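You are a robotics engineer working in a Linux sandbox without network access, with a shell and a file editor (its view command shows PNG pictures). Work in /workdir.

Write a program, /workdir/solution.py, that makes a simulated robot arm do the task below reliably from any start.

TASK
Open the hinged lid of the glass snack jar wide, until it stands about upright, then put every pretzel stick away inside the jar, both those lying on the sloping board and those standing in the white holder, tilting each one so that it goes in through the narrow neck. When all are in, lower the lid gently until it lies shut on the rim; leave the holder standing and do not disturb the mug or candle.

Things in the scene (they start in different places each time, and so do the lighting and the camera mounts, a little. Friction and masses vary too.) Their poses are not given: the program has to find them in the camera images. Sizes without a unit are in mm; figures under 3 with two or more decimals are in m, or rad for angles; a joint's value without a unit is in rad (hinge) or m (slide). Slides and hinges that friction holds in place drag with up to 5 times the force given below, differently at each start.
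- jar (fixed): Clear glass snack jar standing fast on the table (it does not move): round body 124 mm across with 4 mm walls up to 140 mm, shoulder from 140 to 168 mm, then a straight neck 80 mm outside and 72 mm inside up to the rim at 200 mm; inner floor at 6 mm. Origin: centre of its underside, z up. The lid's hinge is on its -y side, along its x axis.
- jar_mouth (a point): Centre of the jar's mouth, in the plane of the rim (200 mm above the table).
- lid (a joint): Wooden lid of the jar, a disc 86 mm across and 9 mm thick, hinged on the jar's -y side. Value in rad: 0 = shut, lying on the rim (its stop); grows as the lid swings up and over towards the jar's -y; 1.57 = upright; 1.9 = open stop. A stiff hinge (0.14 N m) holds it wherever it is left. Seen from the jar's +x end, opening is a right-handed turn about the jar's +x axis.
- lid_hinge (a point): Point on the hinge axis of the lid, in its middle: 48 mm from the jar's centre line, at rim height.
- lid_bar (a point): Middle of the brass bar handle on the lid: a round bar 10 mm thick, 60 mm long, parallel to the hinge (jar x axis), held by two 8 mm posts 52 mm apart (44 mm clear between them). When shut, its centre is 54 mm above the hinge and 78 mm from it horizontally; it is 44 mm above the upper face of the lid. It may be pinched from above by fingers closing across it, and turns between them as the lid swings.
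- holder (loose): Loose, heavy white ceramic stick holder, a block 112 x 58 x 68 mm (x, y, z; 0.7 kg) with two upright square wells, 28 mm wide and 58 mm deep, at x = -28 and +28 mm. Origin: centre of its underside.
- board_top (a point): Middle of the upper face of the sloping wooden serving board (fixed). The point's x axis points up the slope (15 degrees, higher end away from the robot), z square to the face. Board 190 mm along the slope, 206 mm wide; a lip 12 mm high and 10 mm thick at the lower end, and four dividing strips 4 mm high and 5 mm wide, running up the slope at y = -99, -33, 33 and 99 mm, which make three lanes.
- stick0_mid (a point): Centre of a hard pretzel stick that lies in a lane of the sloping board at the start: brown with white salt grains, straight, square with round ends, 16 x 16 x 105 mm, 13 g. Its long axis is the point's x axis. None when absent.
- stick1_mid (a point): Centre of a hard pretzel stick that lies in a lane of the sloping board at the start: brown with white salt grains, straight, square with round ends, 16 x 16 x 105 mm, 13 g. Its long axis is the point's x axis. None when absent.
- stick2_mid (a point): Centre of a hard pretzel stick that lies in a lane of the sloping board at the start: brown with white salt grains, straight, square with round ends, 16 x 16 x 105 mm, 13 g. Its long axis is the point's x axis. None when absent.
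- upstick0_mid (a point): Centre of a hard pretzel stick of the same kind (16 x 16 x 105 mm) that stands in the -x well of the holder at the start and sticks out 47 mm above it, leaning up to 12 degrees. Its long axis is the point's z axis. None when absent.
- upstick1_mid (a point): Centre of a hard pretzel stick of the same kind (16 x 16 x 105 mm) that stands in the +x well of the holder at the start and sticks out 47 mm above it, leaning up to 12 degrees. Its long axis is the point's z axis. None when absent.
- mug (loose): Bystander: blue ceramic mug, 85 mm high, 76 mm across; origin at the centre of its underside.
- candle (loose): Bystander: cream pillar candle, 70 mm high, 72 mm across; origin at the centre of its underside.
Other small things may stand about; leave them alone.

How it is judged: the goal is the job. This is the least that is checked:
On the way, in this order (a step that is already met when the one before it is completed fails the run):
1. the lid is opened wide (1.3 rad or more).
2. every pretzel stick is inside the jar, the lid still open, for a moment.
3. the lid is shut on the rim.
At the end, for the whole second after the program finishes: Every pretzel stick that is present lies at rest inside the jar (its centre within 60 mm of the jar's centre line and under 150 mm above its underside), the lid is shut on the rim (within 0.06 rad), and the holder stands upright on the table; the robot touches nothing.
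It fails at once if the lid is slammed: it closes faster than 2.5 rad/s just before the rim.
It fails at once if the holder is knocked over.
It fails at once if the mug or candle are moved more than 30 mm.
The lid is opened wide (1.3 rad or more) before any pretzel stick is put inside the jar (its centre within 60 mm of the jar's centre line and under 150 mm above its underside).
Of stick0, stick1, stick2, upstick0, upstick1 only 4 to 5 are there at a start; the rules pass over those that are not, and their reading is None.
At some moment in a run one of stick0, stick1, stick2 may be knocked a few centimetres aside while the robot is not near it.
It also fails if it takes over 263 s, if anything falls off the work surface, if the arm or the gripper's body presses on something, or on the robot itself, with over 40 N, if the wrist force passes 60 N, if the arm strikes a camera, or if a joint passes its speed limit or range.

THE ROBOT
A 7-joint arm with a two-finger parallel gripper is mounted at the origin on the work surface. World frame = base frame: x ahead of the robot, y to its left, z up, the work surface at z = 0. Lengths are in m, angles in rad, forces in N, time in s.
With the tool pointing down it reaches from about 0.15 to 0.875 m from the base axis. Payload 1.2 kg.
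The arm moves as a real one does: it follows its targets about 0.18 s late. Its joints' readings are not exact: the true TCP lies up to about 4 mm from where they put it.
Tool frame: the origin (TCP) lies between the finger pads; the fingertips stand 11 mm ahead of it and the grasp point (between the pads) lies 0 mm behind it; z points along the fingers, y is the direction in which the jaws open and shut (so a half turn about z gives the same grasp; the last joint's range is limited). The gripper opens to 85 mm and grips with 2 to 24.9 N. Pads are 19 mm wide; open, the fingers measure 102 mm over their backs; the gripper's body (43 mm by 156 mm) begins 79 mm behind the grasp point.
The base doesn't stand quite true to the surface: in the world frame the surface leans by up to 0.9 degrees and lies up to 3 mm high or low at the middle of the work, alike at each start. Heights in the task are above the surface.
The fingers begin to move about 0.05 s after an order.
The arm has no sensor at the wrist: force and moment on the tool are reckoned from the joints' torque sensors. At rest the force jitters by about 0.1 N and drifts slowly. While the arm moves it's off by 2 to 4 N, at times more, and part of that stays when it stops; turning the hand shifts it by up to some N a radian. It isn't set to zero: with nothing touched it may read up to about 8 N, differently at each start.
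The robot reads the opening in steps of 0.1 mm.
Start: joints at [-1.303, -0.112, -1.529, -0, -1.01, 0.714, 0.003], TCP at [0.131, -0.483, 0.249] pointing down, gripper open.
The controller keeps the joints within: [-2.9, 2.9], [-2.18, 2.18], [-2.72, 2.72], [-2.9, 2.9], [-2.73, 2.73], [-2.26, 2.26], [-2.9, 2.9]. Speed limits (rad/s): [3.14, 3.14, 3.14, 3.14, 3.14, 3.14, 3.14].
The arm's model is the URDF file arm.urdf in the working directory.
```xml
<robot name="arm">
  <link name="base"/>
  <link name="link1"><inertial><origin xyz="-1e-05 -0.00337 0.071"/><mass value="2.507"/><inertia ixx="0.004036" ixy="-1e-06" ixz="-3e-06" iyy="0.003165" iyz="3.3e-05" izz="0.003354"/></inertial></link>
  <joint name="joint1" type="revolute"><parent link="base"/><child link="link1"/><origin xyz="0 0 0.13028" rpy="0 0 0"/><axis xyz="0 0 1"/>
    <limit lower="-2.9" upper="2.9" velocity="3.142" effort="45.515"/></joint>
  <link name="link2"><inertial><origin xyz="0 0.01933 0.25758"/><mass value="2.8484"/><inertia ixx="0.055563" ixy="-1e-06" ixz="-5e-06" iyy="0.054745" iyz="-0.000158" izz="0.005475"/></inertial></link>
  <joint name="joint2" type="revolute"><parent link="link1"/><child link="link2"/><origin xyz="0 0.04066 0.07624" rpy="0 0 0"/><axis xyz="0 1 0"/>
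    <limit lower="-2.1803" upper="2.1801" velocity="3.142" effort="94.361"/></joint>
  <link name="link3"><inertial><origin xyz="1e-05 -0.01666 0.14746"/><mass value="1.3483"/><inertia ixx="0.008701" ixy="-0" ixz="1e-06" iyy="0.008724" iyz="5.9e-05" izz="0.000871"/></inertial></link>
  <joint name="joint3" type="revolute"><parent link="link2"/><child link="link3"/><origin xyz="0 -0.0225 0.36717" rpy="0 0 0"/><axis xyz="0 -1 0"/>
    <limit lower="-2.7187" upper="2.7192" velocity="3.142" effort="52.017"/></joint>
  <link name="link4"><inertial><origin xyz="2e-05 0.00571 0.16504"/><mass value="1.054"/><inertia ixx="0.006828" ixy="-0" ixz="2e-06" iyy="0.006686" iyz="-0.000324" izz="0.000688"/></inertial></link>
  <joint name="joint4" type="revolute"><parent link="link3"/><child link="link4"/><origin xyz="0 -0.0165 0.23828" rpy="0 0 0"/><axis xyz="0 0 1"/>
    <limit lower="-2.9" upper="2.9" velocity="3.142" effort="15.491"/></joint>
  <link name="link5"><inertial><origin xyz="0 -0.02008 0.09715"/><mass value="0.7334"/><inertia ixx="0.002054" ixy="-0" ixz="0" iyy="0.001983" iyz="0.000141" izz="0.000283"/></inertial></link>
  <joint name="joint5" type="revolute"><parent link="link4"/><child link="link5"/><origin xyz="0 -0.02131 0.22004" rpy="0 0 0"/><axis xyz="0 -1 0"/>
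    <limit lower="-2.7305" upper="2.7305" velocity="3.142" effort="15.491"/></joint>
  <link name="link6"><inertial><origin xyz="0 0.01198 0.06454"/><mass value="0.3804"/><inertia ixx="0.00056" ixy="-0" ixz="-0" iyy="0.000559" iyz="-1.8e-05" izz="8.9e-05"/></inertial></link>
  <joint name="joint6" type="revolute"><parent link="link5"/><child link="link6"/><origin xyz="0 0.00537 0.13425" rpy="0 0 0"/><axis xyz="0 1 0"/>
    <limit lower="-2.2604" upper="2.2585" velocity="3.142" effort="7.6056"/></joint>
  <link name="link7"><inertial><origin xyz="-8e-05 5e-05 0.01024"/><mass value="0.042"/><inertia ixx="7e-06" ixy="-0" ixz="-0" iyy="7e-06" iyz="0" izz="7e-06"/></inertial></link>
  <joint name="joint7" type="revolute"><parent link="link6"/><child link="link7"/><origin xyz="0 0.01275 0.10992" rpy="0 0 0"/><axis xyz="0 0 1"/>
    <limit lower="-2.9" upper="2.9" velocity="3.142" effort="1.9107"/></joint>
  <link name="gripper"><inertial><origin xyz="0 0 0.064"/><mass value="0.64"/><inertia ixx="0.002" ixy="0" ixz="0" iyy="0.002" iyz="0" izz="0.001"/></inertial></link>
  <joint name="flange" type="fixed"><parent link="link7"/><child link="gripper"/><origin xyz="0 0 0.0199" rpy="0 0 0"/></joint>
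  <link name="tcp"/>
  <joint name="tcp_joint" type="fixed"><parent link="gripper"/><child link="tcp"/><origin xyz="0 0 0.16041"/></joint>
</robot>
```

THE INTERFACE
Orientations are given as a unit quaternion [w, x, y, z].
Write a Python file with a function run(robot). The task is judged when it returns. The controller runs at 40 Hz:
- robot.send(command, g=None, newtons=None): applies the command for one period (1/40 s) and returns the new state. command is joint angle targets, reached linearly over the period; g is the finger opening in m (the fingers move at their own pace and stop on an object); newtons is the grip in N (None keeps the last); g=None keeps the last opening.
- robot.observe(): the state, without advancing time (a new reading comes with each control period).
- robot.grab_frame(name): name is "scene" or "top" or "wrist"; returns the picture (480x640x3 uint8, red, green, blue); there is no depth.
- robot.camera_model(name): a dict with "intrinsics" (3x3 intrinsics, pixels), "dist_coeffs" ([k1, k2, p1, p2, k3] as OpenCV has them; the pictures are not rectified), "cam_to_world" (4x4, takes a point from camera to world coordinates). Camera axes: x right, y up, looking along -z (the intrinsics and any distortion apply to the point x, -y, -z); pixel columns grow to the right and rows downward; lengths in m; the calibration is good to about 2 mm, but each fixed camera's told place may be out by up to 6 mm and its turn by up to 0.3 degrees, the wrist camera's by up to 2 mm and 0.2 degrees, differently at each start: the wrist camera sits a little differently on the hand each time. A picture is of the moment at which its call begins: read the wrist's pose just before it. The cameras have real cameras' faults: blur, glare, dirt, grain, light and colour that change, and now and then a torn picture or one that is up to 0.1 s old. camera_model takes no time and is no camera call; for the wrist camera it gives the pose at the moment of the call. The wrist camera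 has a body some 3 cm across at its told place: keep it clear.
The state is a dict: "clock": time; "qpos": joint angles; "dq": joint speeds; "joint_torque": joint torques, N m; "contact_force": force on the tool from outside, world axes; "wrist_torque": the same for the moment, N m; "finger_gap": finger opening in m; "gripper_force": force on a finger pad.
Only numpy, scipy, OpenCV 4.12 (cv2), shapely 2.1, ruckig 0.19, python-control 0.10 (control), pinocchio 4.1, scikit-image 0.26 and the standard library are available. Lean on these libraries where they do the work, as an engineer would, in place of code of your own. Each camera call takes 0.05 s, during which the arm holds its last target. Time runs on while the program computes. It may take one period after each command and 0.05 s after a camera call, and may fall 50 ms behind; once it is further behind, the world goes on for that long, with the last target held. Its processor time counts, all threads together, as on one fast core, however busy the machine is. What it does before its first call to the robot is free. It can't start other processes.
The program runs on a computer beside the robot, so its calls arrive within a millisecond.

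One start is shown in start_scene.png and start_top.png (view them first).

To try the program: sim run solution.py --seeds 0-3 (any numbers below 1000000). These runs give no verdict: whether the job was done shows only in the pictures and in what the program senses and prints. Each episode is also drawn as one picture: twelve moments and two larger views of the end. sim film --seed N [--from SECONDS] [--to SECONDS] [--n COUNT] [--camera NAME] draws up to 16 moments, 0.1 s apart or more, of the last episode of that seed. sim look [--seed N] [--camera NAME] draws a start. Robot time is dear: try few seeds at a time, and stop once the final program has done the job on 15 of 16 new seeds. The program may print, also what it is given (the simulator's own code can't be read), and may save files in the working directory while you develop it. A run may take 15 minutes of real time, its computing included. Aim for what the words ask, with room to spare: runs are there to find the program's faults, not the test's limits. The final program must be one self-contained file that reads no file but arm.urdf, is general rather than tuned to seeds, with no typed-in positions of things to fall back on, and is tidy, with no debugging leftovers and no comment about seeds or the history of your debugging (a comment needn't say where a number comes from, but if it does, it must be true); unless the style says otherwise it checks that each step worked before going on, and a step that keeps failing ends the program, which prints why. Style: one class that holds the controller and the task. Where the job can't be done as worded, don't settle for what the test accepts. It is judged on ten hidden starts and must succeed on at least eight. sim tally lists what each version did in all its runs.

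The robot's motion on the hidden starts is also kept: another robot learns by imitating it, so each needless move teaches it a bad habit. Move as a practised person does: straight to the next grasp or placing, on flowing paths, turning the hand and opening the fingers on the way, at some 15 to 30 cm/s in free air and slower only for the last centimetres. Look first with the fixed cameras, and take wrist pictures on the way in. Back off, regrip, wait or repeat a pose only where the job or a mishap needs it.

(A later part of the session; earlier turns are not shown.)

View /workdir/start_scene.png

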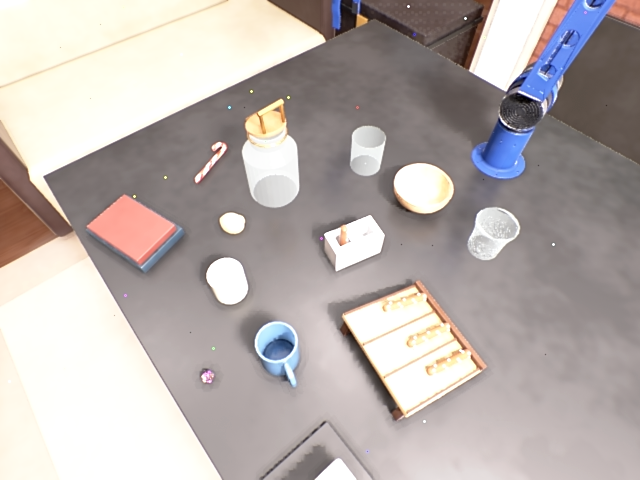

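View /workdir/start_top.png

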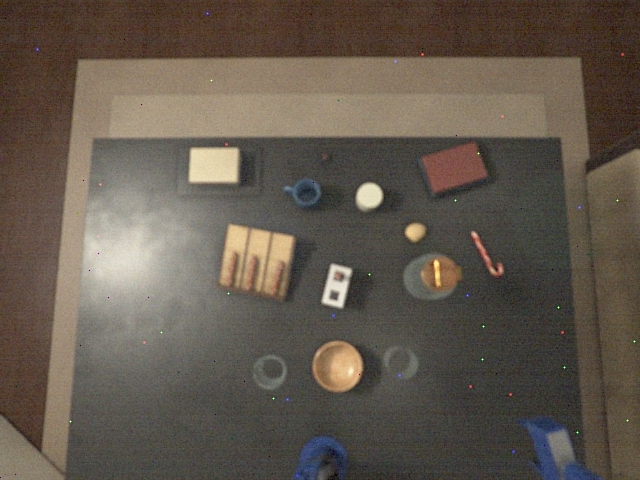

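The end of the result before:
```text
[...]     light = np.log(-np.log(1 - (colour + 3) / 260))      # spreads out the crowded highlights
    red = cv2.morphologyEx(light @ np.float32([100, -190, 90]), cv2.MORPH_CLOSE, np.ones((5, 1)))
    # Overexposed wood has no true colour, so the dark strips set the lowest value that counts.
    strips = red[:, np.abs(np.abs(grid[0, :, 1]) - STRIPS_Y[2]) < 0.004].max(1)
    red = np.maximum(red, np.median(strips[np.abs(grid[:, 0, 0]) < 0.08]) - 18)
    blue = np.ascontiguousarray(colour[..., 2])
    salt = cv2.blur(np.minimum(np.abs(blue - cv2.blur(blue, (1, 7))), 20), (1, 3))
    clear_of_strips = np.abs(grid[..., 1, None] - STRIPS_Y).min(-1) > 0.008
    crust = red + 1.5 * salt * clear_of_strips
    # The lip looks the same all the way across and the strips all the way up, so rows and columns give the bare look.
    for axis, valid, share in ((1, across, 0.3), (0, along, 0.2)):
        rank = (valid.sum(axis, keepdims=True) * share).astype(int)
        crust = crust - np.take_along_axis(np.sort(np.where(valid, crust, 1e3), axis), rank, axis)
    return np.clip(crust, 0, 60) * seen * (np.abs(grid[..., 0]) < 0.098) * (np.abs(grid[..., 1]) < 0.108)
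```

```bash
cd /workdir && sed -n 420,760p solution.py
```

```bash
cd /workdir && sed -n 760,1040p solution.py; ls dev data | head -120
```

```bash
cd /workdir && sim look --seed 203 --camera scene; sim look --seed 203 --camera top
```

```text


def stick_patterns():
    """Matched filters for a lying stick, one for each of STICK_YAWS."""
    n = int(0.065 / FINE_CELL)
    patch = plane_grid(*[np.arange(-n, n + 1) * FINE_CELL] * 2, 0.0)
    patterns = []
    for yaw in STICK_YAWS:
        turned = patch @ rot_z(yaw)
        distance = np.hypot(np.maximum(np.abs(turned[..., 0]) - (STICK_LEN / 2 - STICK_R), 0), turned[..., 1])
        core = np.clip((STICK_R - distance) / FINE_CELL, 0, 1)
        rim = np.clip((0.004 - np.abs(distance - 0.013)) / FINE_CELL, 0, 1)
        patterns.append((core / core.sum() - 0.6 * rim / rim.sum()).astype(np.float32))
    return patterns


STICK_PATTERNS = stick_patterns()


def find_lying(views, boards):
    """Poses (x, y, yaw) on the board of the sticks that lie on it, clearest first, and how clearly each shows."""
    xs, ys = np.arange(-60, 61) * FINE_CELL, np.arange(-66, 67) * FINE_CELL
    grid = plane_grid(xs, ys, STICK_R)
    crust = np.mean([crust_map(v, b, grid) for v, b in zip(views, boards)], 0).astype(np.float32)
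    n = len(STICK_PATTERNS[0]) // 2
    score = np.array([cv2.matchTemplate(crust, pattern, cv2.TM_CCORR) for pattern in STICK_PATTERNS])
    sticks, strengths = [], []
    for _ in range(4):
        for _ in STICK_YAWS:
            k, i, j = np.unravel_index(np.argmax(score), score.shape)
            strength = np.sum(crust[i:i + 2 * n + 1, j:j + 2 * n + 1] * STICK_PATTERNS[k])
            if strength > 0.95 * score[k, i, j] or score[k, i, j] < 4:
                break
            score[k] = cv2.matchTemplate(crust, STICK_PATTERNS[k], cv2.TM_CCORR)
        stick = np.array([xs[i + n], ys[j + n], STICK_YAWS[k]])
        turned = (grid - [stick[0], stick[1], 0]) @ rot_z(stick[2])
        crust[(np.abs(turned[..., 0]) < STICK_LEN / 2 + 0.012) & (np.abs(turned[..., 1]) < STICK_R + 0.003)] = 0
        # A fainter find right beside a stick is its shadow.
        needed = [(0.6 if np.hypot(*(stick - s)[:2]) < 0.032 else 0.25) * c for s, c in zip(sticks, strengths)]
        if strength > max(needed + [9]) and abs(stick[1]) < 0.094 and len(sticks) < 3:
            sticks.append(stick)
            strengths.append(strength)
    return sticks, strengths


def standing_frame(holder, well, offset):
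    """Frame at the upper end of the stick in a well, z along it. The end lies offset (x, y) from the well's axis."""
    top = np.array([WELLS_X[well] + offset[0], offset[1], WELL_FLOOR + STICK_LEN - STICK_R])
    axis = unit(top - [WELLS_X[well], 0, (WELL_FLOOR + HOLDER[2]) / 2])
    frame = upright_frame(holder)
    return frame[0] @ rot_y(np.arcsin(axis[0])) @ rot_x(-np.arcsin(axis[1])), place(frame, top)


def find_standing(view, holder, well):
    """Offset of the stick in a well, and how clearly its crust shows against the holder."""
    def frame(offset):
        return standing_frame(holder, well, offset)

    def model(offset, eye):
        return [(frame, stick_end_edges(local(frame(offset), eye)))]
    offsets = plane_grid(*[np.arange(-8, 9) * 0.002] * 2, 0.0).reshape(-1, 3)
    support = edge_support(view, model, np.zeros(2), offsets @ rot_z(holder[3]).T, 1.5 * view.reach)
    start = offsets[np.argmax(support), :2]
    offset = fit_edges(view, model, start, [0.004, 0.004], (4, 3))[0]
    shaft = place(frame(offset), np.linspace(-0.025, 0, 10)[:, None] * EZ)
    white = place(upright_frame(holder), rectangle(HOLDER[2] * EZ, HOLDER / 2 - 0.005, ANY, 4)[:, 0])
    shaft, white = (np.median(sample(view, project(view, p)[None]) @ CRUST) for p in (shaft, white))
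    return offset, shaft - white


# ---------------------------------------------------------------- paths

def hand(heading, lean=0.0):
    """Tool orientation: camera towards the heading, fingers down and leaning that way by lean."""
    return rot_z(heading) @ rot_y(-lean) @ DOWN


def waypoint(point, R, speed=FREE_SPEED, blend=0.0):
    """A pose, the speed on the way to it, and how far from it the corner may be rounded off."""
    return SimpleNamespace(point=np.asarray(point, float), R=R, speed=speed, blend=blend)


def plan_path(point, R, waypoints):
    """Positions and orientations, one per control period, of a flowing move through the waypoints."""
    points = np.array([point] + [w.point for w in waypoints])
    turns = Rotation.from_matrix([R] + [w.R for w in waypoints]).as_quat()
    for i in range(1, len(turns)):
        turns[i] *= np.copysign(1, turns[i] @ turns[i - 1])
    knots = np.c_[points, turns, [waypoints[0].speed] + [w.speed for w in waypoints]]
    lengths = np.linalg.norm(np.diff(points, axis=0), axis=1) + 1e-9
    u = np.linspace(0, 1, 12)[:, None]
    dense, leave = [], knots[0]
    for i, w in enumerate(waypoints, 1):
        enter = knots[i].copy()
        after = knots[i].copy()
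        if i < len(waypoints):
            enter += (knots[i - 1] - knots[i]) * min(w.blend / lengths[i - 1], 0.5 if i > 1 else 1.0)
            after += (knots[i + 1] - knots[i]) * min(w.blend / lengths[i], 0.5 if i < len(waypoints) - 1 else 1.0)
            after[7] = knots[i + 1, 7]
        enter[7] = w.speed
        dense += [leave + u * (enter - leave), (1 - u) ** 2 * enter + 2 * u * (1 - u) * knots[i] + u ** 2 * after]
        leave = after
    dense = np.concatenate(dense)
    dense[:, 3:7] = unit(dense[:, 3:7])
    step = np.diff(dense, axis=0)
    duration = np.maximum(np.linalg.norm(step[:, :3], axis=1) / dense[1:, 7],
                          2 * np.linalg.norm(step[:, 3:7], axis=1) / TURN_SPEED)
    times = np.r_[0, np.cumsum(duration + 1e-9)]
    ticks = np.arange(-SMOOTHING + 1, np.ceil(times[-1] / DT) + SMOOTHING) * DT
    window = np.hanning(SMOOTHING + 2)[1:-1]
    path = np.stack([np.convolve(np.interp(ticks, times, column), window / window.sum(), "valid")
                     for column in dense[:, :7].T], -1)[1:]
    return path[:, :3], Rotation.from_quat(path[:, 3:]).as_matrix()


def hand_spheres(opening, stick=None):
    """Centres (tool frame) and radii of spheres that outline the hand and the stick it carries."""
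    half = opening / 2
    points = [(x, side * (half + back), z) for x in (-PAD / 2, PAD / 2) for side in (-1, 1)
              for back, z in ((FINGER, FINGERTIP), (0.010, -0.012), (0.018, -0.035), (0.020, -0.055), (0.037, -0.066))]
    for z in (-0.079, -0.105, -0.135):
        points += [(x, y, z) for x in (-0.0215, 0.0215) for y in np.linspace(-0.078, 0.078, 7)]
        points += [(0, y, z) for y in (-0.078, 0.078)]
    camera = [-0.084, 0.006, -0.140, 0.022]
    spheres = np.r_[np.c_[points, np.zeros(len(points))], [camera]]
    if stick is not None:
        shaft = stick.tip - np.linspace(STICK_R, STICK_LEN - STICK_R, 7)[:, None] * stick.axis
        spheres = np.r_[spheres, np.c_[shaft, np.full(7, STICK_R)]]
    return spheres[:, :3], spheres[:, 3]


def jar_clearance(jar, points, turns, spheres):
    """For each tool pose, the least distance between the spheres and the jar's wall, lid and handle."""
    centres = np.einsum("pij,sj->psi", turns, spheres[0]) + points[:, None]
    p = local(upright_frame(jar), centres)
    r, z = np.hypot(p[..., 0], p[..., 1]), p[..., 2]
    wall = np.interp(z, [JAR_SHOULDER, 0.168], [JAR_R - 0.002, 0.039])
    glass = np.hypot(np.abs(r - wall), np.maximum(z - JAR_RIM, 0)) - 0.003
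    p = local(lid_frame(jar), centres)
    disc = np.hypot(np.maximum(np.hypot(p[..., 0], p[..., 1] + HINGE[1]) - LID_R, 0),
                    np.maximum(np.abs(p[..., 2] - LID_FACE / 2) - LID_FACE / 2, 0))
    p[..., 0] = np.abs(p[..., 0])
    bar = np.linalg.norm(p - np.clip(p, BAR, BAR + 0.026 * EX), axis=-1) - 0.005
    posts = np.linalg.norm(p - np.clip(p, [0.026, BAR[1], LID_FACE], BAR + 0.026 * EX), axis=-1) - 0.004
    return np.min(np.min([glass, disc, bar, posts], axis=0) - spheres[1], axis=1)


def first_clear(options, clearance, wanted):
    """The first option with the wanted clearance, or failing that the first with nearly the most."""
    tried = []
    for option in options:
        tried.append((clearance(option), option))
        if tried[-1][0] >= wanted:
            return option
    most = max(room for room, _ in tried)
    return next(option for room, option in tried if room > most - 0.002)


# ---------------------------------------------------------------- the robot and its task

class SnackJarTask:
    def __init__(self, robot):
        self.model = pin.buildModelFromUrdf("arm.urdf")
        self.data = self.model.createData()
        self.tcp = self.model.getFrameId("tcp")
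        self.robot = robot
        self.state = robot.observe()
        self.q = np.array(self.state["qpos"])
        self.point, self.R = self.forward(self.q)       # commanded tool pose
        self.opening, self.grip = None, BAR_GRIP
        self.way_out = 0.02 * EZ                        # straight move that frees the hand from where it is
        self.jar = self.holder = self.board = None
        self.surveyed = {}                              # their poses as the scene camera, with its own error, sees them
        self.fits = {"jar": [], "holder": [], "board": []}      # and as each wrist picture does
        self.standing, self.lying = [], []              # wells with a stick; stick poses on the board
        self.stowed, self.slipped = 0, False

    # ------------------------------------------------------------ arm

    def forward(self, q):
        pin.framesForwardKinematics(self.model, self.data, q)
        pose = self.data.oMf[self.tcp]
        return pose.translation.copy(), pose.rotation.copy()

    def inverse(self, point, R):
        """Joint angles near the last command. The spare freedom shares the wrist's bend between two joints."""
        q = self.q.copy()
        q[4:6] -= 0.02 * (q[4] + q[5])
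        for _ in range(3):
            at, turn = self.forward(q)
            J = pin.computeFrameJacobian(self.model, self.data, q, self.tcp, pin.LOCAL_WORLD_ALIGNED)
            q += J.T @ np.linalg.solve(J @ J.T + 1e-4 * np.eye(6), np.r_[point - at, pin.log3(R @ turn.T)])
        return np.clip(q, self.model.lowerPositionLimit + 0.05, self.model.upperPositionLimit - 0.05)

    def tick(self):
        self.state = self.robot.send(self.q, self.opening, self.grip)

    def command(self, point, R):
        q = self.inverse(point, R)
        steps = int(np.abs(q - self.q).max() / (JOINT_SPEED * DT)) + 1
        for step in np.linspace(self.q, q, steps + 1)[1:]:
            self.q = step
            self.tick()
        self.point, self.R = point, R

    def actual_point(self):
        return self.forward(np.array(self.state["qpos"]))[0]

    def force(self):
        return np.array(self.state["contact_force"])

    def move(self, waypoints, look=None, look_at=(), blocked=None):
        """Follows a flowing path. Returns False if blocked() stopped it.

        At each distance look_at from the end, look() may return a better last waypoint,
        towards which the rest of the path then bends.
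        """
        points, turns = plan_path(self.point, self.R, waypoints)
        left = np.r_[np.cumsum(np.linalg.norm(np.diff(points, axis=0), axis=1)[::-1])[::-1], 0]
        look_at = list(look_at)
        wanted, eased, bend = np.zeros((3, 6))
        i = 0
        while i < len(points):
            if look_at and left[i] < look_at[0]:
                look_at.pop(0)
                goal = look()
                if goal is not None:
                    wanted = np.r_[goal.point - points[-1], pin.log3(goal.R @ turns[-1].T)]
            eased += np.clip(0.3 * (wanted - eased), -BEND_STEP, BEND_STEP)
            bend += 0.35 * (eased - bend)
            self.command(points[i] + bend[:3], pin.exp3(bend[3:]) @ turns[i])
            if blocked is not None and blocked():
                self.command(self.actual_point(), self.R)
                return False
            # Advance only while there is enough path left to finish the bend.
            if np.linalg.norm((wanted - bend) * ([1] * 3 + [0.05] * 3)) < 0.0005 + 0.3 * left[i]:
                i += 1
        return True

    def settle(self, tolerance):
        for _ in range(16):
            if np.linalg.norm(self.actual_point() - self.point) < tolerance:
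                return
            self.tick()

    def bump_guard(self, limit=12.0):
        """A test for a sudden push on the tool."""
        forces = []

        def bumped():
            forces.append(self.force())
            return np.linalg.norm(forces[-1] - np.median(forces[-24:], axis=0)) > limit
        return bumped

    def route(self, goal, way_in, straight, stick=None):
        """Waypoints of the lowest arc that clears the jar, ending with a straight run along -way_in."""
        spheres = hand_spheres(self.opening, stick)

        def arc(height):
            out = self.point + self.way_out * max(1.0, (height - self.point[2]) / self.way_out[2])
            entry = goal.point + way_in * max(straight, (height - goal.point[2]) / way_in[2])
            out_blend = min(np.linalg.norm(out - self.point) - 0.45 * np.linalg.norm(self.way_out), 0.11)
            return [waypoint(self.point + 0.3 * self.way_out, self.R, NEAR_SPEED),
                    waypoint(out, self.R, FREE_SPEED, out_blend),
                    waypoint(entry, goal.R, FREE_SPEED, min(np.linalg.norm(entry - goal.point) - 0.55 * straight, 0.11)),
                    waypoint(goal.point + 0.5 * straight * way_in, goal.R, 0.2),
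                    waypoint(goal.point + 0.02 * way_in, goal.R, NEAR_SPEED),
                    waypoint(goal.point, goal.R, goal.speed)]

        def margin(waypoints):
            points, turns = (a[::2] for a in plan_path(self.point, self.R, waypoints))
            from_ends = np.minimum(np.linalg.norm(points - points[0], axis=1), np.linalg.norm(points - points[-1], axis=1))
            return np.min(jar_clearance(self.jar, points, turns, spheres) - np.minimum(0.3 * from_ends, 0.022))
        return first_clear((arc(h) for h in np.arange(0.2, 0.5, 0.025)), margin, 0.0)

    # ------------------------------------------------------------ gripper

    def pinch(self, newtons, narrowest, widest):
        """Closes the fingers. Returns whether they stopped on something of the expected width."""
        self.settle(0.004)
        self.opening, self.grip = 0.0, newtons
        gaps = []
        for _ in range(40):
            self.tick()
            gaps.append(self.state["finger_gap"])
            stopped = len(gaps) > 5 and gaps[-3] - gaps[-1] < 0.0004
            if stopped and (self.state["gripper_force"] > 0.5 * newtons or gaps[-1] < 0.002):
                break
        return narrowest < gaps[-1] < widest

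    def release(self, opening):
        self.opening = opening
        for _ in range(20):
            self.tick()
            if self.state["finger_gap"] > opening - 0.008:
                break

    # ------------------------------------------------------------ cameras

    def fixed_view(self, name):
        pictures = np.sort([self.robot.grab_frame(name) for _ in range(3)], axis=0)
        return make_view(pictures[1], self.robot.camera_model(name))

    def wrist_fit(self, name, model, sigma):
        """Takes a wrist picture and updates the named thing's pose. Returns the view and the pose that fits it.

        The kept pose is a median, because a picture can be late and so belong to an earlier place of the hand.
        """
        camera = self.robot.camera_model("wrist")
        view = make_view(self.robot.grab_frame("wrist"), camera, reach=2)
        start = best_shift(view, model, getattr(self, name), 0.015, 0.003, reach=3.0)
        pose, agree = fit_edges(view, model, self.surveyed[name], sigma, (12, 8, 5, 4), start)
        if agree < 0.3:
            return view, None
        self.fits[name].append(pose)
        setattr(self, name, np.median(self.fits[name], axis=0))
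        return view, pose

    def survey(self):
        """Finds the jar, the holder, the board and the sticks with the fixed cameras."""
        for _ in range(TRIES):
            views = self.fixed_view("scene"), self.fixed_view("top")
            (jar, jar_support), (holders, holder_support), (boards, board_support) = (
                find(*views) for find in (find_jar, find_holder, find_board))
            if jar_support < 0.4 or min(holder_support, board_support) < 0.5:
                continue
            self.jar, self.holder, self.board = jar, holders[0], boards[0]
            self.surveyed = {name: getattr(self, name).copy() for name in self.fits}
            self.standing = [well for well in (0, 1)
                             if np.mean([find_standing(v, h, well)[1] for v, h in zip(views, holders)]) > 28]
            self.lying = find_lying(views, boards)[0]
            if len(self.standing) + len(self.lying) >= 4:
                return
        if self.jar is None:
            raise RuntimeError("the jar, the holder and the board were not all found")
        print("Fewer than four sticks were seen; going on with those.")

    # ------------------------------------------------------------ lid

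    def bar_waypoint(self, angle):
        bar = place(lid_frame(np.r_[self.jar[:4], angle]), BAR)
```

```text
        bar = place(lid_frame(np.r_[self.jar[:4], angle]), BAR)
        return waypoint(bar - BAR_DEPTH * EZ, hand(self.jar[3]), LAST_SPEED)

    def grasp_bar(self):
        def look():
            self.wrist_fit("jar", jar_edges, [0.01, 0.01, 0.001, 0.02, 0.04])
            return self.bar_waypoint(self.jar[4])

        for _ in range(TRIES):
            self.opening = BAR_OPENING
            path = self.route(self.bar_waypoint(self.jar[4]), EZ, 0.09)
            arrived = self.move(path, look, (0.075, 0.052, 0.03), self.bump_guard())
            self.way_out = 0.05 * EZ
            if arrived and self.pinch(BAR_GRIP, 0.007, 0.014):
                return
            self.release(BAR_OPENING)
        raise RuntimeError("the lid's bar could not be grasped")

    def lid_angle(self):
        """The lid's angle, from where the hand that holds its bar really is."""
        bar = local(upright_frame(self.jar), self.actual_point() + BAR_DEPTH * EZ) - HINGE
        return np.arctan2(bar[2], bar[1]) - np.arctan2(BAR[2], BAR[1])

    def swing_lid(self, sense, rate_for, done):
        """Leads the held bar round the hinge until done(), then lets go. Returns whether done() was met.

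        The arm gives under the hinge's drag, so the command runs ahead of the lid as far as it has to.
        """
        lead, rate, finished, unloaded = self.jar[4], 0.0, False, self.force()
        while not finished:
            stuck = abs(lead - self.lid_angle()) > 0.55 or np.linalg.norm(self.force() - unloaded) > 35
            if stuck or self.state["finger_gap"] < 0.007:
                break
            rate += np.clip(rate_for(self.lid_angle()) - rate, -5 * DT, 5 * DT)
            lead += sense * rate * DT
            goal = self.bar_waypoint(lead)
            self.command(goal.point, goal.R)
            finished = done()
        self.jar[4] = self.lid_angle()
        for pose in self.fits["jar"] + [self.surveyed["jar"]]:
            pose[4] = self.jar[4]
        for point in np.linspace(self.point, self.actual_point(), 4)[1:]:
            self.command(point, self.R)
        self.release(BAR_OPENING)
        return finished

    def open_lid(self):
        for _ in range(TRIES):
            self.grasp_bar()
            if self.swing_lid(1, lambda angle: np.clip(3.0 * (LID_OPEN - angle), 0.35, 1.3),
                              lambda: self.lid_angle() > LID_OPEN - 0.03):
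                return
        raise RuntimeError("the lid could not be opened")

    def shut_lid(self):
        history = []

        def on_rim():
            """The lid has stopped near the rim, and resists more than its hinge did on the way."""
            angle = self.lid_angle()
            arm = self.actual_point() - lid_frame(self.jar)[1]
            history.append((angle, self.force() @ unit(np.cross(rot_z(self.jar[3])[:, 0], arm))))
            drag = [push for a, push in history if 0.15 < a < 0.6] or [history[0][1]]
            stalled = len(history) > 6 and history[-7][0] - angle < 0.006
            return angle < 0.13 and stalled and history[-1][1] > np.median(drag) + 4.0

        for _ in range(TRIES):
            self.grasp_bar()
            history.clear()
            if self.swing_lid(-1, lambda angle: np.clip(2.6 * (angle - 0.06), 0.3, 1.3), on_rim):
                self.move([waypoint(self.point + 0.06 * EZ, self.R, NEAR_SPEED)])
                self.settle(0.004)
                return
        raise RuntimeError("the lid would not come down on the rim")

    # ------------------------------------------------------------ sticks

    def descent_clearance(self, grasp):
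        """Room between the hand and the jar while the hand comes straight down to a grasp."""
        points = grasp.point + np.arange(0, 0.16, 0.015)[:, None] * EZ
        return jar_clearance(self.jar, points, np.array([grasp.R] * len(points)), hand_spheres(grasp.opening)).min()

    @staticmethod
    def stick_grasp(point, R, opening, tip, axis):
        """A waypoint that also holds the finger opening, and the stick's leading tip and axis in the tool frame."""
        grasp = waypoint(point, R, LAST_SPEED)
        grasp.opening, grasp.tip, grasp.axis = opening, local((R, point), tip), axis @ R
        return grasp

    def standing_grasp(self, well, offset, turn):
        R, end = standing_frame(self.holder, well, offset)
        return self.stick_grasp(end - 0.012 * R[:, 2], hand(self.holder[3] + turn), STICK_OPENING,
                                end - (STICK_LEN - STICK_R) * R[:, 2], -R[:, 2])

    def lying_grasp(self, slant, roll, lift):
        """Grasp near the upper end of the first lying stick, the fingers slanting towards its lower end."""
        frame = lying_frame(self.board, self.lying[0])
        R = frame[0] @ rot_x(roll) @ rot_y(slant) @ DOWN
        point = place(frame, 0.020 * EX)
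        room = [np.linalg.norm(local(lying_frame(self.board, other), point)[1:]) for other in self.lying[1:]]
        opening = np.clip(2 * (min(room, default=1.0) - STICK_R - FINGER - 0.003), 0.027, STICK_OPENING)
        corners = [(x, side * (opening / 2 + FINGER), FINGERTIP) for x in (-PAD / 2, PAD / 2) for side in (-1, 1)]
        tips = local(board_frame(self.board), place((R, point), corners))
        over_strip = any(tips[:, 1].min() - 0.005 < y < tips[:, 1].max() + 0.005 for y in STRIPS_Y)
        point = point + frame[0][:, 2] * ((0.005 if over_strip else 0.0025) + lift - tips[:, 2].min())
        return self.stick_grasp(point, R, opening, place(frame, -STICK_LEN / 2 * EX), -frame[0][:, 0])

    def take(self, grasp, look, widest, gone):
        """Goes for a stick, unless it turns out to be gone(). Returns whether the fingers hold it."""
        self.opening = grasp.opening
        bumped = self.bump_guard()
        self.move(self.route(grasp, EZ, 0.16), look, (0.10, 0.07, 0.045), lambda: gone() or bumped())
        if gone() or self.point[2] > grasp.point[2] + 0.03:
            self.way_out = 0.04 * EZ
            return False
        self.way_out = 0.13 * EZ
        if self.pinch(STICK_GRIP, 0.012, widest):
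            return True
        self.release(STICK_OPENING)
        return False

    def take_standing(self):
        """Goes for the first standing stick, correcting the list by what the wrist sees. Returns the grasp if it holds."""
        well = self.standing[0]
        turn = first_clear((0, -np.pi / 2, np.pi / 2),
                           lambda t: self.descent_clearance(self.standing_grasp(well, np.zeros(2), t)), 0.014)
        grasp = self.standing_grasp(well, np.zeros(2), turn)
        offsets, crust, other_crust = [], [], []

        def look():
            nonlocal grasp
            view, holder = self.wrist_fit("holder", holder_edges, [0.01, 0.01, 0.001, 0.1])
            if holder is None:
                return None
            offset, clear = find_standing(view, holder, well)
            offsets.append(offset)
            crust.append(clear)
            other_crust.append(find_standing(view, holder, 1 - well)[1])
            grasp = self.standing_grasp(well, np.median(offsets, axis=0), turn)
            return grasp

        def gone():
            return len(crust) > 1 and max(crust) < 10
        held = self.take(grasp, look, 0.025, gone)
        if gone():
            self.standing.remove(well)
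        if len(other_crust) > 1 and min(other_crust) > 30 and 1 - well not in self.standing:
            self.standing.append(1 - well)
        return grasp if held else None

    def take_lying(self, lift):
        """Goes for the first lying stick, correcting the list by what the wrist sees. Returns the grasp if it holds."""
        expected = self.lying[0]
        style = first_clear(LYING_GRASPS, lambda s: self.descent_clearance(self.lying_grasp(*s, lift)), 0.014)
        grasp = self.lying_grasp(*style, lift)
        sightings, misses, overlooked = [], [], []

        def moved(stick):
            """How far a stick lies from the expected one. Sliding along the slope counts half."""
            return np.hypot(0.5 * (stick[0] - expected[0]), stick[1] - expected[1])

        def look():
            nonlocal grasp
            view, board = self.wrist_fit("board", board_edges, [0.01, 0.01, 0.01, 0.1, 0.001])
            if board is None:
                return None
            sticks, strengths = find_lying([view], [board])
            if len(sticks) > len(self.lying) and min(strengths) > 20:
                overlooked.append(sorted(sticks, key=moved)[1:])
            sticks.sort(key=moved)
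            if sticks and moved(sticks[0]) < 0.045:
                sightings.append(sticks[0])
                self.lying[0] = np.median(sightings, axis=0)
            else:
                misses.append(sticks)
            grasp = self.lying_grasp(*style, lift)
            self.opening = grasp.opening
            return grasp

        def gone():
            return len(misses) > 1 and not sightings
        held = self.take(grasp, look, 0.020, gone)
        if gone():
            self.lying = misses[-1] or self.lying[1:]
        elif len(overlooked) > 1:
            self.lying[1:] = overlooked[0]
        return grasp if held else None

    def drop_pose(self, stick):
        """Hand pose that holds the stick a little tilted, with its lower half down the jar's neck."""
        yaw = self.jar[3]
        slant = np.arctan2(stick.axis[0], stick.axis[2])
        if slant > 0.3:
            heading = min(np.arctan2(self.jar[1], self.jar[0]), yaw - 0.2)
            turns = [hand(heading - more, slant - 0.2) for more in (0, 0.2, 0.4, 0.6)]
        else:
            turns = [rot_z(yaw) @ rot_x(-tilt) @ rot_z(-yaw) @ self.R for tilt in (0.17, 0.25)]
        neck = self.jar[:3] + (JAR_RIM - 0.012) * EZ

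        def pose(R, height):
            axis, tip = R @ stick.axis, R @ stick.tip
            beyond = (JAR_RIM + height + tip[2] + self.jar[2] - neck[2]) / axis[2]
            return waypoint(neck + beyond * axis - tip, R, 0.12)
        spheres = hand_spheres(STICK_OPENING, stick)
        return first_clear((pose(R, height) for height in (0.018, 0.028) for R in turns),
                           lambda w: jar_clearance(self.jar, w.point[None], w.R[None], spheres)[0], 0.014)

    def stow(self, stick):
        """Carries the grasped stick into the neck and lets it go. Returns False if it slipped out on the way."""
        def lost():
            return self.state["finger_gap"] < 0.008

        goal = self.drop_pose(stick)
        way_in = -goal.R @ stick.axis
        for _ in range(TRIES):
            bumped = self.bump_guard()
            arrived = self.move(self.route(goal, way_in, 0.09, stick), blocked=lambda: bumped() or lost())
            self.way_out = 0.05 * way_in
            if lost():
                self.slipped = True
                return False
            if arrived:
                self.settle(0.006)
                self.release(STICK_OPENING)
                self.stowed += 1
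                return True
        raise RuntimeError("the hand keeps meeting something on the way into the jar")

    def empty_holder(self):
        failures = 0
        while self.standing:
            stick = self.take_standing()
            if stick is not None and self.stow(stick):
                failures = 0
                self.standing.pop(0)
            else:
                failures += 1
                if failures > TRIES:
                    raise RuntimeError("a stick could not be taken from the holder")

    def review_board(self):
        """With the hand at the jar, updates the lying sticks, one of which may have been knocked aside."""
        sticks, strengths = find_lying([self.fixed_view("scene")], [self.surveyed["board"]])
        sticks = [s for s, strength in zip(sticks, strengths) if strength > 22]
        if len(sticks) >= len(self.lying):
            self.lying = sticks
        self.lying.sort(key=lambda s: np.linalg.norm(lying_frame(self.board, s)[1] - self.jar[:3]))

    def empty_board(self):
        failures = 0
        self.review_board()
        while self.lying:
            # A failed pinch may have been too high for the stick, or low enough to catch a strip.
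            stick = self.take_lying((0.0, -0.002, 0.002, 0.0)[failures])
            if stick is not None and self.stow(stick):
                failures = 0
                self.lying.pop(0)
                self.review_board()
            else:
                failures += 1
                if failures > TRIES:
                    raise RuntimeError("a stick could not be taken from the board")

    def run(self):
        self.survey()
        seen = len(self.standing) + len(self.lying)
        self.open_lid()
        self.empty_holder()
        self.empty_board()
        if self.stowed < (seen if self.slipped else min(seen, 4)):
            raise RuntimeError(f"only {self.stowed} of {seen} sticks are in the jar, and no more can be found")
        self.shut_lid()
        print(f"Done: {seen} sticks seen at the start, {self.stowed} put into the jar, lid shut.")


def run(robot):
    try:
        SnackJarTask(robot).run()
    except RuntimeError as reason:
        print("Stopped:", reason)
data:
once
r0.pkl
r1.pkl
r102.pkl
r109.pkl
r112.pkl
r17.pkl
r2.pkl
r21.pkl
r27.pkl
r29.pkl
r3.pkl
r31.pkl
r4.pkl
r44.pkl
r5.pkl
r6.pkl
r7.pkl
r8.pkl
s0.pkl
s1.pkl
s10.pkl
s11.pkl
s12.pkl
s13.pkl
s14.pkl
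s15.pkl
s16.pkl
s17.pkl
s18.pkl
s19.pkl
s2.pkl
s20.pkl
s21.pkl
s22.pkl
s23.pkl
s24.pkl
s25.pkl
s26.pkl
s27.pkl
s28.pkl
s29.pkl
s3.pkl
s30.pkl
s31.pkl
s32.pkl
s33.pkl
s34.pkl
s35.pkl
s36.pkl
s37.pkl
s38.pkl
s39.pkl
s4.pkl
s40.pkl
s41.pkl
s42.pkl
s43.pkl
s44.pkl
s45.pkl
s46.pkl
s47.pkl
s5.pkl
s6.pkl
s7.pkl
s8.pkl
s9.pkl
w0.pkl
w1.pkl
w2.pkl
w3.pkl

dev:
c.py
common.py
dbg.py
ev.py
fin.py
go.sh
kin.py
lidf.py
mot.py
out.txt
plot.py
probe0.py
probe1.py
probe1_main.py
probe2.py
t1.py
t10.py
t2.py
t3.py
t4.py
t5.py
t6.py
t7.py
t8.py
t9.py
tail.py
tail_full.py
v1.py
v2.py
v3.py
vis.py
```

```text
picture: /workdir/pics/look_4.png
picture: /workdir/pics/look_5.png
```

View /workdir/pics/look_4.png

View /workdir/pics/look_5.png

```bash
cd /workdir && cat dev/probe0.py dev/common.py; tail -40 dev/t10.py; tail -30 dev/t9.py
```

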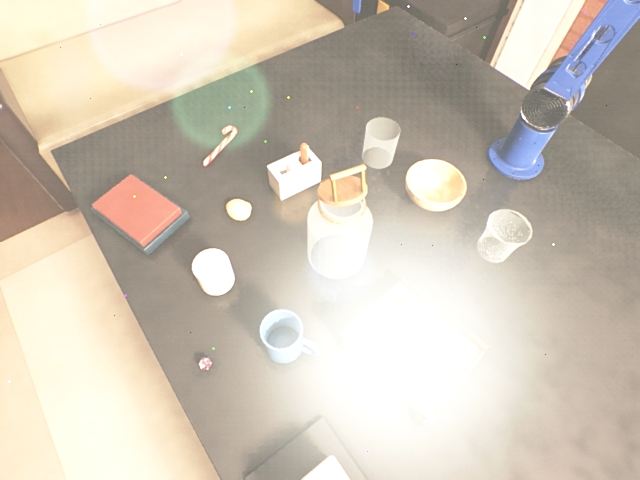

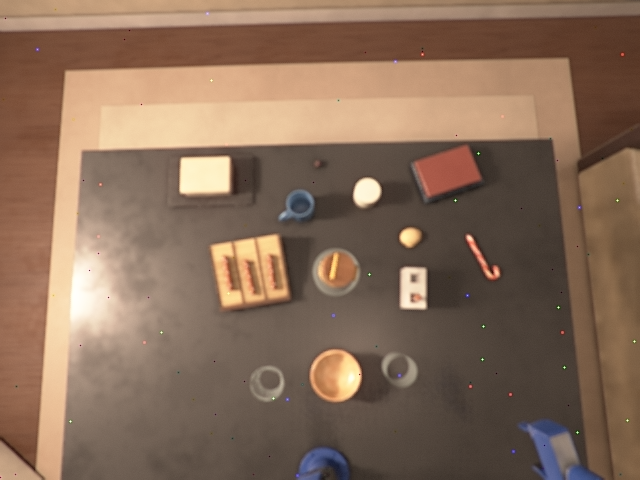

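```text
import numpy as np, pickle, hashlib
def run(robot):
    d={}
    for n in ('scene','top'):
        d[n+'_m']=robot.camera_model(n)
        d[n]=[robot.grab_frame(n) for _ in range(3)]
    k=hashlib.md5(np.array(d['top_m']['cam_to_world']).tobytes()).hexdigest()[:6]
    pickle.dump(d,open(f'data/p_{k}.pkl','wb'))
    print('KEY',k)
import numpy as np, cv2, pickle
def load(i): return pickle.load(open(f'/workdir/data/s{i}.pkl','rb'))
def proj(m,P):
    T=np.array(m['cam_to_world']);P=np.asarray(P,float).reshape(-1,3)
    c=(P-T[:3,3])@T[:3,:3]*[1,-1,-1]
    return cv2.projectPoints(c,np.zeros(3),np.zeros(3),np.array(m['intrinsics']),np.array(m['dist_coeffs']))[0].reshape(-1,2)
def save(p,im): cv2.imwrite('/workdir/pics/'+p,im[...,::-1])
def tile(L,n):
    L=list(L)
    while len(L)%n: L.append(np.zeros_like(L[0]))
    return np.vstack([np.hstack(L[i:i+n]) for i in range(0,len(L),n)])
from t7 import *
np.set_printoptions(precision=0)
for s in (0,2,3,4,5,6,7,8,17,21,27,29,31,44,109):
    d=pickle.load(open(f'../data/r{s}.pkl','rb'));j0=d['ev'][0][6];L=wrist(s,'jar');F=[e[3] for p,e in L if e[3] is not None]
    ref=np.mean([F[-1],F[-2]],0)
    alt=[];prior=j0.copy();fs=[]
    for p,e in L[:3]:
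        v=make_view(p[3],p[2],2);st=best_shift(v,jar_edges,prior,.015,.003,3.)
        q,a=fit_edges(v,jar_edges,np.r_[prior[:2],j0[2:]],[.01,.01,.001,.01,.02],(12,8,5,4),st);fs.append(q);prior=np.median(fs,0)
    fs=np.array(fs)
    print(s,'z',np.array([f[2] for f in F])*1e3,fs[:,2]*1e3,'yaw scene',round((j0[3]-ref[3])*1e3),'wrist',np.array([f[3]-ref[3] for f in F])*1e3,(fs[:,3]-ref[3])*1e3,'ang',round(j0[4]*1e3),np.array([f[4] for f in F[:3]])*1e3,fs[:,4]*1e3)
from t7 import *
np.set_printoptions(precision=3)
A=[]
for i in range(12,48):
    d=load(i);V=[make_view(np.sort(d[n][:3],0)[1],d[n+'_m']) for n in('scene','top')]
    (j,js),(h,hs),(b,bs)=(f(*V) for f in(find_jar,find_holder,find_board))
    st=[[round(find_standing(v,hh,w)[1]) for v,hh in zip(V,h)] for w in(0,1)];ly,c=find_lying(V,b)
    print(i,j[0],h[0],b[0][:4],np.round([js,hs,bs],2),st,np.round(c),np.round(find_lying(V[:1],b[:1])[1]),'n',len(ly)+sum(np.mean(x)>25 for x in st),'dis',[round(np.linalg.norm((x[0]-x[1])[:2])*1e3) for x in(j,h,b)])
    im=np.sort(d['scene'][:3],0)[1].copy()
    for m,p in((jar_edges,j[0]),(holder_edges,h[0]),(board_edges,b[0])):
        for q in edges_in_view(V[0],m(p,V[0].eye),p)[1].round().astype(int): im[q[1],q[0]]=(0,255,0)
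    for x in ly: cv2.line(im,*[tuple(q) for q in project(V[0],place(lying_frame(b[0],x),[-.05*EX,.05*EX])).round().astype(int)],(0,0,255),1)
    im=im[50:430,215:535].copy();cv2.putText(im,str(i),(5,20),0,.7,(0,255,0),2);A.append(im)
save('a.png',tile(A[:18],6));save('b.png',tile(A[18:],6))
```

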